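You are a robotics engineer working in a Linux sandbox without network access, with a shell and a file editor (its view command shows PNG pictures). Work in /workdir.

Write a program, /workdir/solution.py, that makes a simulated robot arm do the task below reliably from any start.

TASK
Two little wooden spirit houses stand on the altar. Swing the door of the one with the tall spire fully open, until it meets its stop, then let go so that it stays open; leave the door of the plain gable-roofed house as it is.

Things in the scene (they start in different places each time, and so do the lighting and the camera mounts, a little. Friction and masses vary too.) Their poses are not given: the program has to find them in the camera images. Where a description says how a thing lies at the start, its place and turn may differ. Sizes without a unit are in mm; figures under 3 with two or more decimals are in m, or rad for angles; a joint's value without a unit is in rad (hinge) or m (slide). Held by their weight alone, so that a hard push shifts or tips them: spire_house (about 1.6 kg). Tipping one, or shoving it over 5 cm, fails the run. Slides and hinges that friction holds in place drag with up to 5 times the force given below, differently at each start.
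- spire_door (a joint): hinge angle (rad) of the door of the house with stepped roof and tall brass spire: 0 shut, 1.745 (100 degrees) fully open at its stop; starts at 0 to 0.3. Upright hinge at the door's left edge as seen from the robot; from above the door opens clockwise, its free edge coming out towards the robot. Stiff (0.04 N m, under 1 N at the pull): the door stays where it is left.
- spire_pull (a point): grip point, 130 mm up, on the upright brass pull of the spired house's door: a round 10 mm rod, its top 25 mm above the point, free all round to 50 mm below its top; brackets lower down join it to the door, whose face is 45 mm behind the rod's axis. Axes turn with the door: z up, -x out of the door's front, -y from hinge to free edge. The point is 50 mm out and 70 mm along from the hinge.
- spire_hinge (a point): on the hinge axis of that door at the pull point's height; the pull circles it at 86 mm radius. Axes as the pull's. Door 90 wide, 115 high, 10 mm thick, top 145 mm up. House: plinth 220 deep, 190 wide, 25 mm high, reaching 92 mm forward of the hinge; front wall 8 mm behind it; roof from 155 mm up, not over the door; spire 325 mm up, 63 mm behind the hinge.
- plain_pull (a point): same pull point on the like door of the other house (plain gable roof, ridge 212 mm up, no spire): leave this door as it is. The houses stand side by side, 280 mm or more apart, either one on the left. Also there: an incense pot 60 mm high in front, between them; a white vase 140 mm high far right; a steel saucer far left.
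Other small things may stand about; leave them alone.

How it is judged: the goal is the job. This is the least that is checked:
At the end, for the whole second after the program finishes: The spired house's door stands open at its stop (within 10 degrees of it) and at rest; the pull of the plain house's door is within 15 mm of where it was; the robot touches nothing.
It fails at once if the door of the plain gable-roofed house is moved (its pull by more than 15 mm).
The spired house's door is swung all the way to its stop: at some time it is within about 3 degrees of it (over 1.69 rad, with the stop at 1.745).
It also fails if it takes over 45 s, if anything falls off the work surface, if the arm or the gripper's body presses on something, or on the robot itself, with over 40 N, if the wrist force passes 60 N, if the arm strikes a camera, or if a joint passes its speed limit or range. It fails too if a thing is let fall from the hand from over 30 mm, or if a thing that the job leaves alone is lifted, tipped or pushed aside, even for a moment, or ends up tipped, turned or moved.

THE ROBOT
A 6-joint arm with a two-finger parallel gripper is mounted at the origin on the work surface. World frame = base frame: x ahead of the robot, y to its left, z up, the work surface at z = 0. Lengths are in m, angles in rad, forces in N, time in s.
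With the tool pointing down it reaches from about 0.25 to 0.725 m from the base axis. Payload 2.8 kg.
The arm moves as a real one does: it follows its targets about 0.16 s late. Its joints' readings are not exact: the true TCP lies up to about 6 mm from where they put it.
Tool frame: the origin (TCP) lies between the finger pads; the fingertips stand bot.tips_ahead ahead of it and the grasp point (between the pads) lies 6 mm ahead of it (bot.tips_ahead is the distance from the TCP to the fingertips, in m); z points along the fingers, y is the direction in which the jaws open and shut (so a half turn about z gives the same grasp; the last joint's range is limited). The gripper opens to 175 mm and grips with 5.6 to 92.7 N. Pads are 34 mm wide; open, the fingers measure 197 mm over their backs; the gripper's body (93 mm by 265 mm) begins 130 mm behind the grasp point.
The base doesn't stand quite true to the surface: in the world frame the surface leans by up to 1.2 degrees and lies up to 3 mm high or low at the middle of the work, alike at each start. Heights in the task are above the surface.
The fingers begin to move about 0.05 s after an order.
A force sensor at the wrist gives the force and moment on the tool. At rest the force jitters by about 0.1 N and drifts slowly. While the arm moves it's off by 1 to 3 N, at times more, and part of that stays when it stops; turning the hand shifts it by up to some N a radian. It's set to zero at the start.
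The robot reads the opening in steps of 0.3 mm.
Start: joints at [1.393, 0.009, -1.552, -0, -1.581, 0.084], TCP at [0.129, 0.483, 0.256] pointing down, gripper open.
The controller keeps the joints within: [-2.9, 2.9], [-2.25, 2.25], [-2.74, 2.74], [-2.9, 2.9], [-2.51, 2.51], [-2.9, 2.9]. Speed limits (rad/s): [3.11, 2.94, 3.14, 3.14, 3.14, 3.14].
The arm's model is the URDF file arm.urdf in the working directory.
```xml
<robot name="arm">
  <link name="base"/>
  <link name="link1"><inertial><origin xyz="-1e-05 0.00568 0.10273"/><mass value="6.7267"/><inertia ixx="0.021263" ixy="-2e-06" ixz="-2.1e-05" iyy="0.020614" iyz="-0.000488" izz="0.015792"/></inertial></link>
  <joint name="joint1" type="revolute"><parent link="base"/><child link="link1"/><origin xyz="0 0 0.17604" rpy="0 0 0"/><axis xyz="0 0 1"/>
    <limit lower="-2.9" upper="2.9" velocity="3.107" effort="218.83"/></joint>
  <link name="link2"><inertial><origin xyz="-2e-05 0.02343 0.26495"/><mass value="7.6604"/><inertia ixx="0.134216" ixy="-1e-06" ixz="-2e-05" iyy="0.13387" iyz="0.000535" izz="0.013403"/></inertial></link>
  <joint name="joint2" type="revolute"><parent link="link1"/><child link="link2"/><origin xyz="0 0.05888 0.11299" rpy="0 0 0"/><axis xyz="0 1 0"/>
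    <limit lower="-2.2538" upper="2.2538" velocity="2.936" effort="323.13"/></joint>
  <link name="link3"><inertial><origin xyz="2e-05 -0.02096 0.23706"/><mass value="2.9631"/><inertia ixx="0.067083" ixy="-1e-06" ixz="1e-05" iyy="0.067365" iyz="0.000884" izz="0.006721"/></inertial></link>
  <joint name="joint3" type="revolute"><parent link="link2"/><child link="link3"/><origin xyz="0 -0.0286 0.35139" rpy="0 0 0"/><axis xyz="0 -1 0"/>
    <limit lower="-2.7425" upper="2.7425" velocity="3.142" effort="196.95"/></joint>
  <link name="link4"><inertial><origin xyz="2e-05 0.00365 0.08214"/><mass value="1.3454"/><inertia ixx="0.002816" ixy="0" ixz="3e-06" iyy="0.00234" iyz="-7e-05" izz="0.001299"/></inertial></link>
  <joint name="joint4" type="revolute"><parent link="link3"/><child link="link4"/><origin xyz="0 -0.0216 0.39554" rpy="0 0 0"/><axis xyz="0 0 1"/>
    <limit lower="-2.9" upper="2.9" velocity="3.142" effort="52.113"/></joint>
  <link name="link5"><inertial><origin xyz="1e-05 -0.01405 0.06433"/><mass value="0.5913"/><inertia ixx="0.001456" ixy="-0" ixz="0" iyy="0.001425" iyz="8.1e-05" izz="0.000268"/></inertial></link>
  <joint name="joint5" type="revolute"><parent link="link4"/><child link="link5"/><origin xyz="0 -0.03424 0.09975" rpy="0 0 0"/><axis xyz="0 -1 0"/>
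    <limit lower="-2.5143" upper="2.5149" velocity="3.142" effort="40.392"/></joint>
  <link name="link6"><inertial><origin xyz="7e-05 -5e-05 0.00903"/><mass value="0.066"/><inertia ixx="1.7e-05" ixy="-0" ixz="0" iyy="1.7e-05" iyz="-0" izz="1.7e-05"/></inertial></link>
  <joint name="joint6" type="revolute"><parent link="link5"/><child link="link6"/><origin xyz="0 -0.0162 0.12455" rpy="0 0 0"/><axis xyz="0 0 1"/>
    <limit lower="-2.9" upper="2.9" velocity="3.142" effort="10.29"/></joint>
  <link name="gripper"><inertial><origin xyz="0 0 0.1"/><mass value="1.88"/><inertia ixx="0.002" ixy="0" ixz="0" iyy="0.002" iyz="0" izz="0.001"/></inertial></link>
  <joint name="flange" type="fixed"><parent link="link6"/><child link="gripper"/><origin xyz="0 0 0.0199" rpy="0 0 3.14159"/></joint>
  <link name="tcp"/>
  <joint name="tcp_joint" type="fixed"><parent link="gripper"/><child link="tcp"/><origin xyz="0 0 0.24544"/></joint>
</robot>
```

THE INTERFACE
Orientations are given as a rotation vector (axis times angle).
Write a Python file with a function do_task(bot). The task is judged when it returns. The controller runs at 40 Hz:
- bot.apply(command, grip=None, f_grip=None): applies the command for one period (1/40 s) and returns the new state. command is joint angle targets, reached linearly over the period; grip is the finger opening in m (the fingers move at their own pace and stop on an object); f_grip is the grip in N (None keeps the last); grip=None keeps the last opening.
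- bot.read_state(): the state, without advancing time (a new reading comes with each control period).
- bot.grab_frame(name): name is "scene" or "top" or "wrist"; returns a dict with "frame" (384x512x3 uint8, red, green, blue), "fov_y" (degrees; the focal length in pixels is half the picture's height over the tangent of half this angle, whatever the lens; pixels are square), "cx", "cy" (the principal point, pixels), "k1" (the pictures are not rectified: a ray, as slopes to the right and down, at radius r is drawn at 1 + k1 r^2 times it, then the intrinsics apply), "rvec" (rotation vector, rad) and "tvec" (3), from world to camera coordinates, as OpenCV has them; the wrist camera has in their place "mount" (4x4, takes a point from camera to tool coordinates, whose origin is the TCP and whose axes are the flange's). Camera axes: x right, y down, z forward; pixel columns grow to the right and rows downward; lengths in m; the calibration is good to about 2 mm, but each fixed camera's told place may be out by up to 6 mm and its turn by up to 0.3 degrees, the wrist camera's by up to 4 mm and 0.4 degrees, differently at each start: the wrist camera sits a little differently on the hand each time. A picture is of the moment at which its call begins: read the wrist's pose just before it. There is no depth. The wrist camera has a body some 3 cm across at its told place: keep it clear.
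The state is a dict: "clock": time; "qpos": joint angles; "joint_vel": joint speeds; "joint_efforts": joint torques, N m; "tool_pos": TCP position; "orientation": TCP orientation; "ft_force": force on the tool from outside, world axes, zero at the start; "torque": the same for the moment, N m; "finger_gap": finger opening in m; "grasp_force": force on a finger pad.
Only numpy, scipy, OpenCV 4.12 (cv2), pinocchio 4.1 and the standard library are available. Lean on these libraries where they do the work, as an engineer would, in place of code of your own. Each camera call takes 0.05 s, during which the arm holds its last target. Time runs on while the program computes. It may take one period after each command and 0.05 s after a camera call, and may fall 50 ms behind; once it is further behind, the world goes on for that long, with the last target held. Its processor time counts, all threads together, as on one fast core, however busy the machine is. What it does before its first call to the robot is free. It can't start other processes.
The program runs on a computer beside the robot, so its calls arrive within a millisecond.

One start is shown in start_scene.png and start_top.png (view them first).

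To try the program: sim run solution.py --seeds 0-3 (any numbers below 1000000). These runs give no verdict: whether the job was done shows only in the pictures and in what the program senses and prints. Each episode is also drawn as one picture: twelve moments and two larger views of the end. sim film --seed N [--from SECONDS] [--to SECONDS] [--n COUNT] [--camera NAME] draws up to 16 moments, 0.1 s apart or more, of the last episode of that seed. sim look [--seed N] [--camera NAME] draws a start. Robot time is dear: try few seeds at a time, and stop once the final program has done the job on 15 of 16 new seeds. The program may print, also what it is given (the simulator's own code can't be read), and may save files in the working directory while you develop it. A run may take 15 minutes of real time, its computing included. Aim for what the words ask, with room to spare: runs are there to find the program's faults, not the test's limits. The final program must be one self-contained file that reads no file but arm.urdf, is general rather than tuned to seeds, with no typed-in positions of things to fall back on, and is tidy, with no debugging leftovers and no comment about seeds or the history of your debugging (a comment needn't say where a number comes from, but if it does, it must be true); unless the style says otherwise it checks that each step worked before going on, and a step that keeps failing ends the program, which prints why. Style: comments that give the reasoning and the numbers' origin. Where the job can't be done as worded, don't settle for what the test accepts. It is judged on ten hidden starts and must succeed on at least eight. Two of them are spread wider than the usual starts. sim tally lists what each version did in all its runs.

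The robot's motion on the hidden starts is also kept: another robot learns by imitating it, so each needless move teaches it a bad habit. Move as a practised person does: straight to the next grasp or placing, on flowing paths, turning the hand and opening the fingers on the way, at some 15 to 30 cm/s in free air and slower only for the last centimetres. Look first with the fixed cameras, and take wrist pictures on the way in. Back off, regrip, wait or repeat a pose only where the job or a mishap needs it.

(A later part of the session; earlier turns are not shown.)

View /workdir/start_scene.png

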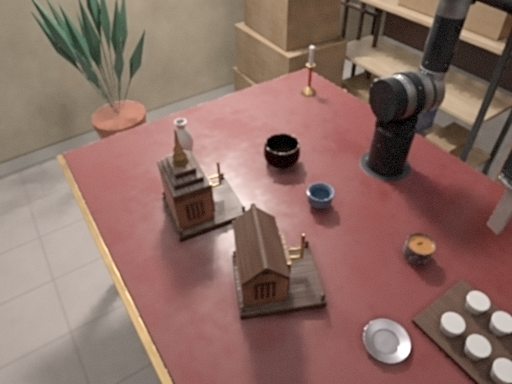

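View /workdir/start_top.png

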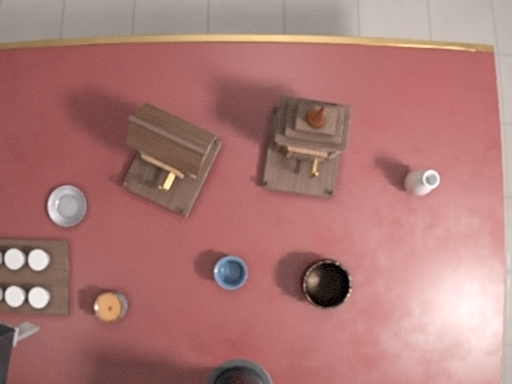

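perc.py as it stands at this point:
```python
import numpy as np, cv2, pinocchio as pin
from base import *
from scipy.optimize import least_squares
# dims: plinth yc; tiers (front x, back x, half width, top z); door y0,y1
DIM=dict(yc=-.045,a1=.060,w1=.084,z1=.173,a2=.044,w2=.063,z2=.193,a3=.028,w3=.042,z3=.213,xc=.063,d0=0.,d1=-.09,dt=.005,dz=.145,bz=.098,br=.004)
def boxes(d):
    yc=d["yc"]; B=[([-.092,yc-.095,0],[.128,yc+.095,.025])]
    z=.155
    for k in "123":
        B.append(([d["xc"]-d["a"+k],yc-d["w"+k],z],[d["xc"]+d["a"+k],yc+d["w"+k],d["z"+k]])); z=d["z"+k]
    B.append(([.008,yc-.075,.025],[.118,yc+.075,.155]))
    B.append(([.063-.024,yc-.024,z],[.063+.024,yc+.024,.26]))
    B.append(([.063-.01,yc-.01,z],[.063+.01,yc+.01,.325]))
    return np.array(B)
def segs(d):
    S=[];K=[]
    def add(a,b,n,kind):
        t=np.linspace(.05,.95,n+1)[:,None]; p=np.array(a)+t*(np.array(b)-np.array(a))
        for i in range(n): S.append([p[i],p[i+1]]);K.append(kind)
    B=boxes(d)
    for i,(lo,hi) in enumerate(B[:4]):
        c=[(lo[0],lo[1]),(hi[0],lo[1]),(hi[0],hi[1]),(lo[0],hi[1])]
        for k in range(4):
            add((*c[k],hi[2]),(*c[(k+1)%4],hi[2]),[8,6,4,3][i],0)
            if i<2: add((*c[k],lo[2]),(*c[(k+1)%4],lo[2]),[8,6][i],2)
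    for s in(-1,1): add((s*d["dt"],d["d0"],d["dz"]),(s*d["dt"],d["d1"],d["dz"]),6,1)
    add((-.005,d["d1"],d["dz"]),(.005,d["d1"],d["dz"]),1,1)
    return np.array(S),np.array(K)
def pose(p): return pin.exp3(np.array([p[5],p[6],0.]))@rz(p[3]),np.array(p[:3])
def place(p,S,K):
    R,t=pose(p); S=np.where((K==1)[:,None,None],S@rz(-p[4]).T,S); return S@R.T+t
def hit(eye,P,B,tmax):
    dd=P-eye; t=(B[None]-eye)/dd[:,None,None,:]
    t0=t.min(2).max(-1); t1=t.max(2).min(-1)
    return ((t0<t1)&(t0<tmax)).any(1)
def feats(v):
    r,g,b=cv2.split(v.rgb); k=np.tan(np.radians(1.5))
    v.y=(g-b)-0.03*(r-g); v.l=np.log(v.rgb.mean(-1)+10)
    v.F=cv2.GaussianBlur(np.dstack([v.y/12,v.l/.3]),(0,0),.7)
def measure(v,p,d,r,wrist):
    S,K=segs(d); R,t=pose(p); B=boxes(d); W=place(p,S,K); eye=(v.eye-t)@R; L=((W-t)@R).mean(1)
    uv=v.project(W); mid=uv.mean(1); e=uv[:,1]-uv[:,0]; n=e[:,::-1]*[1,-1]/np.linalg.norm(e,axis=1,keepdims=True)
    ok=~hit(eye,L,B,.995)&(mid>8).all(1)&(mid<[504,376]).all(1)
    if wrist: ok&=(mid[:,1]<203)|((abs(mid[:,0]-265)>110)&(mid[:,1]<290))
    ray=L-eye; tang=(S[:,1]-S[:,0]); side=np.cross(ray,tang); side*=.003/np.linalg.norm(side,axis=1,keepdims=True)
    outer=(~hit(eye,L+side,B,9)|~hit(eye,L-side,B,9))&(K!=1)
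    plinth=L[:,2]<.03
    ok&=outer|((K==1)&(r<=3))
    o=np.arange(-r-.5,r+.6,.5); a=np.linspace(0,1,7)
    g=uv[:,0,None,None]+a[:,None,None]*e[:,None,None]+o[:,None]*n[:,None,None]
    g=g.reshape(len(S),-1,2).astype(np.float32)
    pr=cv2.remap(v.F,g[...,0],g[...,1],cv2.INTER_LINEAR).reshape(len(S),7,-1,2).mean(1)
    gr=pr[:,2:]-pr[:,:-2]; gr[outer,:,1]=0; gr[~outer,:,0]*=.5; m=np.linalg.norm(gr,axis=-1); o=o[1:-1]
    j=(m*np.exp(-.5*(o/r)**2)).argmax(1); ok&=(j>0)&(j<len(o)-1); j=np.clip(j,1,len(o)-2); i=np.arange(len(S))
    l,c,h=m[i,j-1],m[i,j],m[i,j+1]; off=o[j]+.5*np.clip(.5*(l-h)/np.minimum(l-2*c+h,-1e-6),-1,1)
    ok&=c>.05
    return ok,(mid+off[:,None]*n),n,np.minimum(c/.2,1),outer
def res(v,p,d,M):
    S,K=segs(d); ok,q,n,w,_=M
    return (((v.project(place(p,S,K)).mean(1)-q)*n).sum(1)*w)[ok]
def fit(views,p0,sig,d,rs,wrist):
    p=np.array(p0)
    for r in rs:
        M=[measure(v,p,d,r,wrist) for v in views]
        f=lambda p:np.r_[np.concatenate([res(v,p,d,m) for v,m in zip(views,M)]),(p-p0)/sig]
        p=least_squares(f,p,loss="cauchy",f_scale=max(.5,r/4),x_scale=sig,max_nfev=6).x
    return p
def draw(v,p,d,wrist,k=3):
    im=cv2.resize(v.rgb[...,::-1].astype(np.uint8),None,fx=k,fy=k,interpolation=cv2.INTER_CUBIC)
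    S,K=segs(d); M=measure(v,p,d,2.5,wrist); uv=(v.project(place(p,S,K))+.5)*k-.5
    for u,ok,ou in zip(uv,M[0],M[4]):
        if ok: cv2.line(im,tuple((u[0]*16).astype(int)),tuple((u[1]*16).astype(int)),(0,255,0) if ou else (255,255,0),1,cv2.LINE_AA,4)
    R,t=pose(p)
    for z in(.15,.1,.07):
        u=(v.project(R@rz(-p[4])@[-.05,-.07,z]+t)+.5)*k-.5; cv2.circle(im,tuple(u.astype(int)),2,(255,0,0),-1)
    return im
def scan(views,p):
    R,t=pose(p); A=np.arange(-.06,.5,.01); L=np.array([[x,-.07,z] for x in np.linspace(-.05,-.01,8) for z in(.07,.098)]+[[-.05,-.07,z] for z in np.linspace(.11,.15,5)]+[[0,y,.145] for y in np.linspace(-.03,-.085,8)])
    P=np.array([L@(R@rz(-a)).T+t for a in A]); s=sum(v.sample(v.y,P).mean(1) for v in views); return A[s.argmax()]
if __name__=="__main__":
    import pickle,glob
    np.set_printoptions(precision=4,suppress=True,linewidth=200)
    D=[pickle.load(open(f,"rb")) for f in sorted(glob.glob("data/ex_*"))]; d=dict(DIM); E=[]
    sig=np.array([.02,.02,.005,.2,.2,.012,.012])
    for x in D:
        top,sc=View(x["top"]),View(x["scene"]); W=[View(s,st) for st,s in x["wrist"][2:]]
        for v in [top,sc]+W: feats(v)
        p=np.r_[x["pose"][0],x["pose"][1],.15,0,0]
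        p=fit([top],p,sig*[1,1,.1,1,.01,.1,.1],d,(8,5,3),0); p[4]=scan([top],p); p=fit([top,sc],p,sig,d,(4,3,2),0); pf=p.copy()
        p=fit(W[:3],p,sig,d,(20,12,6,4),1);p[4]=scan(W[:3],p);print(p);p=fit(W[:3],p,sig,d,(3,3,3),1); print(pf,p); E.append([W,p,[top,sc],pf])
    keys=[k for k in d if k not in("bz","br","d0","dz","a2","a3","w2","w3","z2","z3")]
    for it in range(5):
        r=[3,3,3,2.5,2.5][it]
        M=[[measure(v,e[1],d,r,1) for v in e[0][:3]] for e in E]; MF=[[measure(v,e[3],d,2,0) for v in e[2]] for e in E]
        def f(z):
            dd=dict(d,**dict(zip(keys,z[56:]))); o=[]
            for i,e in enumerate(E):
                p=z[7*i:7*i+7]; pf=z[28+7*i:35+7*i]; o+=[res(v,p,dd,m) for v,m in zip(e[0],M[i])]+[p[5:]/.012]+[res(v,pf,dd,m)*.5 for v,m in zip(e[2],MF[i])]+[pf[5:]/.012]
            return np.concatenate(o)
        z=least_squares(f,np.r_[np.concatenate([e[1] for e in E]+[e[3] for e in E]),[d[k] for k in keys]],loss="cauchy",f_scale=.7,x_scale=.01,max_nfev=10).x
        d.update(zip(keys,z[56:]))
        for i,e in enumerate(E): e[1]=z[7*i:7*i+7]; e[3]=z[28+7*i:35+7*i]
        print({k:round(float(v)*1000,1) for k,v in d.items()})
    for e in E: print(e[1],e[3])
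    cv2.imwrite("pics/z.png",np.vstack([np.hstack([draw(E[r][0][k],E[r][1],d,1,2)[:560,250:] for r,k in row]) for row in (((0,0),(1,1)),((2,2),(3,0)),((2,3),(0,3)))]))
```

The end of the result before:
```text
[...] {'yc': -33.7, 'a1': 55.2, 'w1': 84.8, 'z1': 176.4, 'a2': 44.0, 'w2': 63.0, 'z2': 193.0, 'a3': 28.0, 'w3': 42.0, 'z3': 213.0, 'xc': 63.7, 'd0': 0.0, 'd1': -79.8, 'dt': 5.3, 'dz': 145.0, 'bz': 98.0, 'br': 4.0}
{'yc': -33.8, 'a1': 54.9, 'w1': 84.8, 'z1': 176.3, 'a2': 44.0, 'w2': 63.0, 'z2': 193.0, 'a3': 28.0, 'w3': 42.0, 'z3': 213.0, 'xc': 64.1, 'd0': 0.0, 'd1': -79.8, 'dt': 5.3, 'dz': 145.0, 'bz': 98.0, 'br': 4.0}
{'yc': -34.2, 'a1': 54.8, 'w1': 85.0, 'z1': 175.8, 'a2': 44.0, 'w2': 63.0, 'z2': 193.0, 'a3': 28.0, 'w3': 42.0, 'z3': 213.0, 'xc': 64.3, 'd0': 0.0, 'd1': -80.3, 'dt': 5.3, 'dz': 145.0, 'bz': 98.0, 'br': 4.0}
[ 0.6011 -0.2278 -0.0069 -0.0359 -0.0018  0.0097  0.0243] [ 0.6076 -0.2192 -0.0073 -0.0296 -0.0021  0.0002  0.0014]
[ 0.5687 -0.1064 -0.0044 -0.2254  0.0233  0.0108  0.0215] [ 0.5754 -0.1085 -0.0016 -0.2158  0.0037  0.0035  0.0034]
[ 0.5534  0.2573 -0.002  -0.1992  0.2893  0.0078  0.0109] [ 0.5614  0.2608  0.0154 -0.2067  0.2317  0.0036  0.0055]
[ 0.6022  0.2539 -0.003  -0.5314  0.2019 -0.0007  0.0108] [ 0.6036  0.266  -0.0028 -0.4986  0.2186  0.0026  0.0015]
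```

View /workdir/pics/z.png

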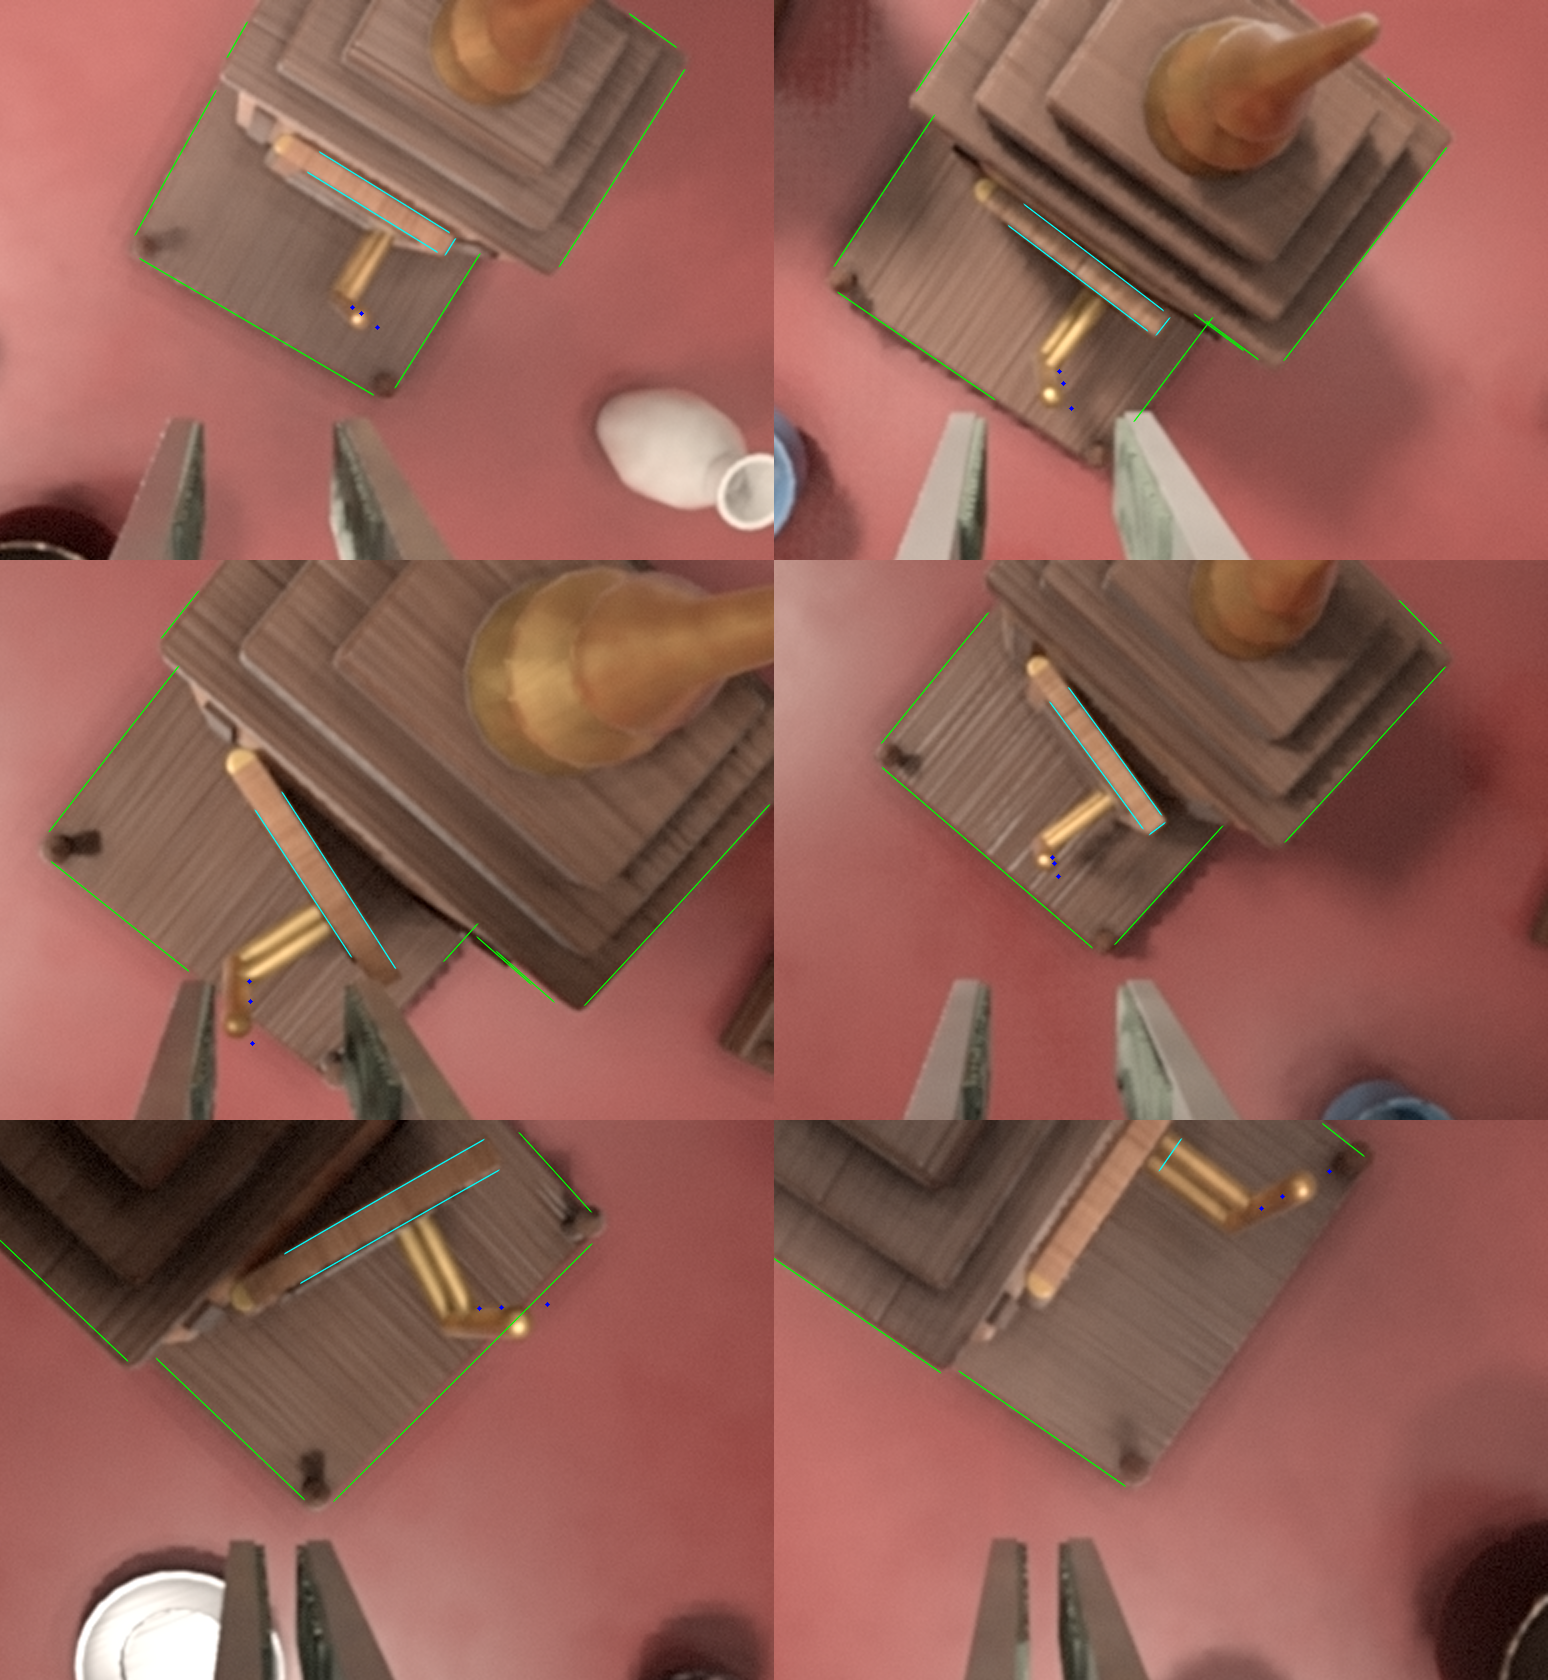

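```bash
cd /workdir; python3 - <<'E'
s=open("perc.py").read()
s=s.replace("a1=.060,w1=.084,z1=.173","a1=.055,w1=.085,z1=.175,pw=.095,pf=-.092,ph=.025").replace("z2=.193","z2=.195").replace("z3=.213","z3=.215")
s=s.replace("([-.092,yc-.095,0],[.128,yc+.095,.025])",'([d["pf"],yc-d["pw"],0],[.128,yc+d["pw"],d["ph"]])')
s=s.replace('("bz",','("yc","bz",')
s=s.replace("    return np.array(S),np.array(K)","""    for k in range(10):
        a=np.radians([36*k-14,36*k+14]); S.append(np.c_[-.05+d["br"]*np.cos(a),-.07+d["br"]*np.sin(a),[d["bz"]]*2]);K.append(1)
    return np.array(S),np.array(K)""").replace("bz=.098,br=.004","bz=.150,br=.006").replace('"yc","bz","br",','"yc",').replace("for z in(.15,.1,.07)","for z in(.15,.09,.06)")
open("perc.py","w").write(s)
E
python3 perc.py
```

View /workdir/pics/z.png

```text
[ 0.6017 -0.2168 -0.0056 -0.0264 -0.01    0.0136  0.0176]
[ 0.6076 -0.2085 -0.0122 -0.03   -0.0021  0.0093  0.0103] [ 0.6017 -0.2168 -0.0057 -0.0292  0.0057  0.0127  0.0232]
[ 0.5714 -0.0959 -0.0031 -0.2247  0.04    0.012   0.0277]
[ 0.5776 -0.098  -0.0027 -0.2195  0.0439  0.0105  0.0203] [ 0.5712 -0.0958 -0.0034 -0.2228  0.037   0.0125  0.0268]
[ 0.5556  0.2676 -0.001  -0.203   0.26    0.0088  0.0264]
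[ 0.5621  0.2715  0.014  -0.2121  0.2546  0.0008  0.035 ] [ 0.5556  0.2677 -0.0007 -0.2015  0.2764  0.0105  0.0284]
[ 0.6076  0.263  -0.0023 -0.5325  0.19    0.0038  0.0194]
[ 0.6115  0.2743  0.0029 -0.5314  0.2415  0.004   0.0305] [ 0.6076  0.263  -0.0022 -0.5342  0.1923  0.0047  0.0215]
{'yc': -45.0, 'a1': 54.8, 'w1': 85.0, 'z1': 174.5, 'pw': 95.1, 'pf': -93.9, 'ph': 23.7, 'a2': 44.0, 'w2': 63.0, 'z2': 195.0, 'a3': 28.0, 'w3': 42.0, 'z3': 215.0, 'xc': 62.8, 'd0': 0.0, 'd1': -90.9, 'dt': 5.3, 'dz': 145.0, 'bz': 152.3, 'br': 3.7}
{'yc': -45.0, 'a1': 54.7, 'w1': 84.9, 'z1': 174.1, 'pw': 95.0, 'pf': -94.7, 'ph': 23.7, 'a2': 44.0, 'w2': 63.0, 'z2': 195.0, 'a3': 28.0, 'w3': 42.0, 'z3': 215.0, 'xc': 62.8, 'd0': 0.0, 'd1': -90.8, 'dt': 5.3, 'dz': 145.0, 'bz': 153.7, 'br': 2.8}
{'yc': -45.0, 'a1': 54.6, 'w1': 84.9, 'z1': 174.1, 'pw': 95.1, 'pf': -94.8, 'ph': 23.7, 'a2': 44.0, 'w2': 63.0, 'z2': 195.0, 'a3': 28.0, 'w3': 42.0, 'z3': 215.0, 'xc': 62.9, 'd0': 0.0, 'd1': -90.9, 'dt': 5.3, 'dz': 145.0, 'bz': 153.5, 'br': 2.7}
{'yc': -45.0, 'a1': 54.7, 'w1': 85.0, 'z1': 174.0, 'pw': 95.0, 'pf': -94.7, 'ph': 23.8, 'a2': 44.0, 'w2': 63.0, 'z2': 195.0, 'a3': 28.0, 'w3': 42.0, 'z3': 215.0, 'xc': 63.0, 'd0': 0.0, 'd1': -90.9, 'dt': 5.3, 'dz': 145.0, 'bz': 153.5, 'br': 2.7}
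{'yc': -45.0, 'a1': 54.6, 'w1': 84.9, 'z1': 174.2, 'pw': 95.1, 'pf': -94.8, 'ph': 23.4, 'a2': 44.0, 'w2': 63.0, 'z2': 195.0, 'a3': 28.0, 'w3': 42.0, 'z3': 215.0, 'xc': 63.0, 'd0': 0.0, 'd1': -90.9, 'dt': 5.3, 'dz': 145.0, 'bz': 153.6, 'br': 2.7}
[ 0.6043 -0.2169 -0.0055 -0.0304  0.0138  0.0101  0.0071] [ 0.6094 -0.2098 -0.0139 -0.0227 -0.0007  0.005  -0.0007]
[ 0.5739 -0.0965 -0.0032 -0.2246  0.0399  0.0067  0.0115] [ 0.5794 -0.0988 -0.0022 -0.2098  0.0284  0.0051  0.0008]
[ 0.5582  0.2672 -0.0005 -0.2005  0.2791  0.0065  0.0101] [ 0.5671  0.2716  0.014  -0.2149  0.2539  0.0001  0.0041]
[ 0.61    0.2617 -0.0017 -0.5332  0.1979 -0.0039  0.0066] [ 0.6137  0.2747 -0.0001 -0.5178  0.223   0.0031  0.0043]
```

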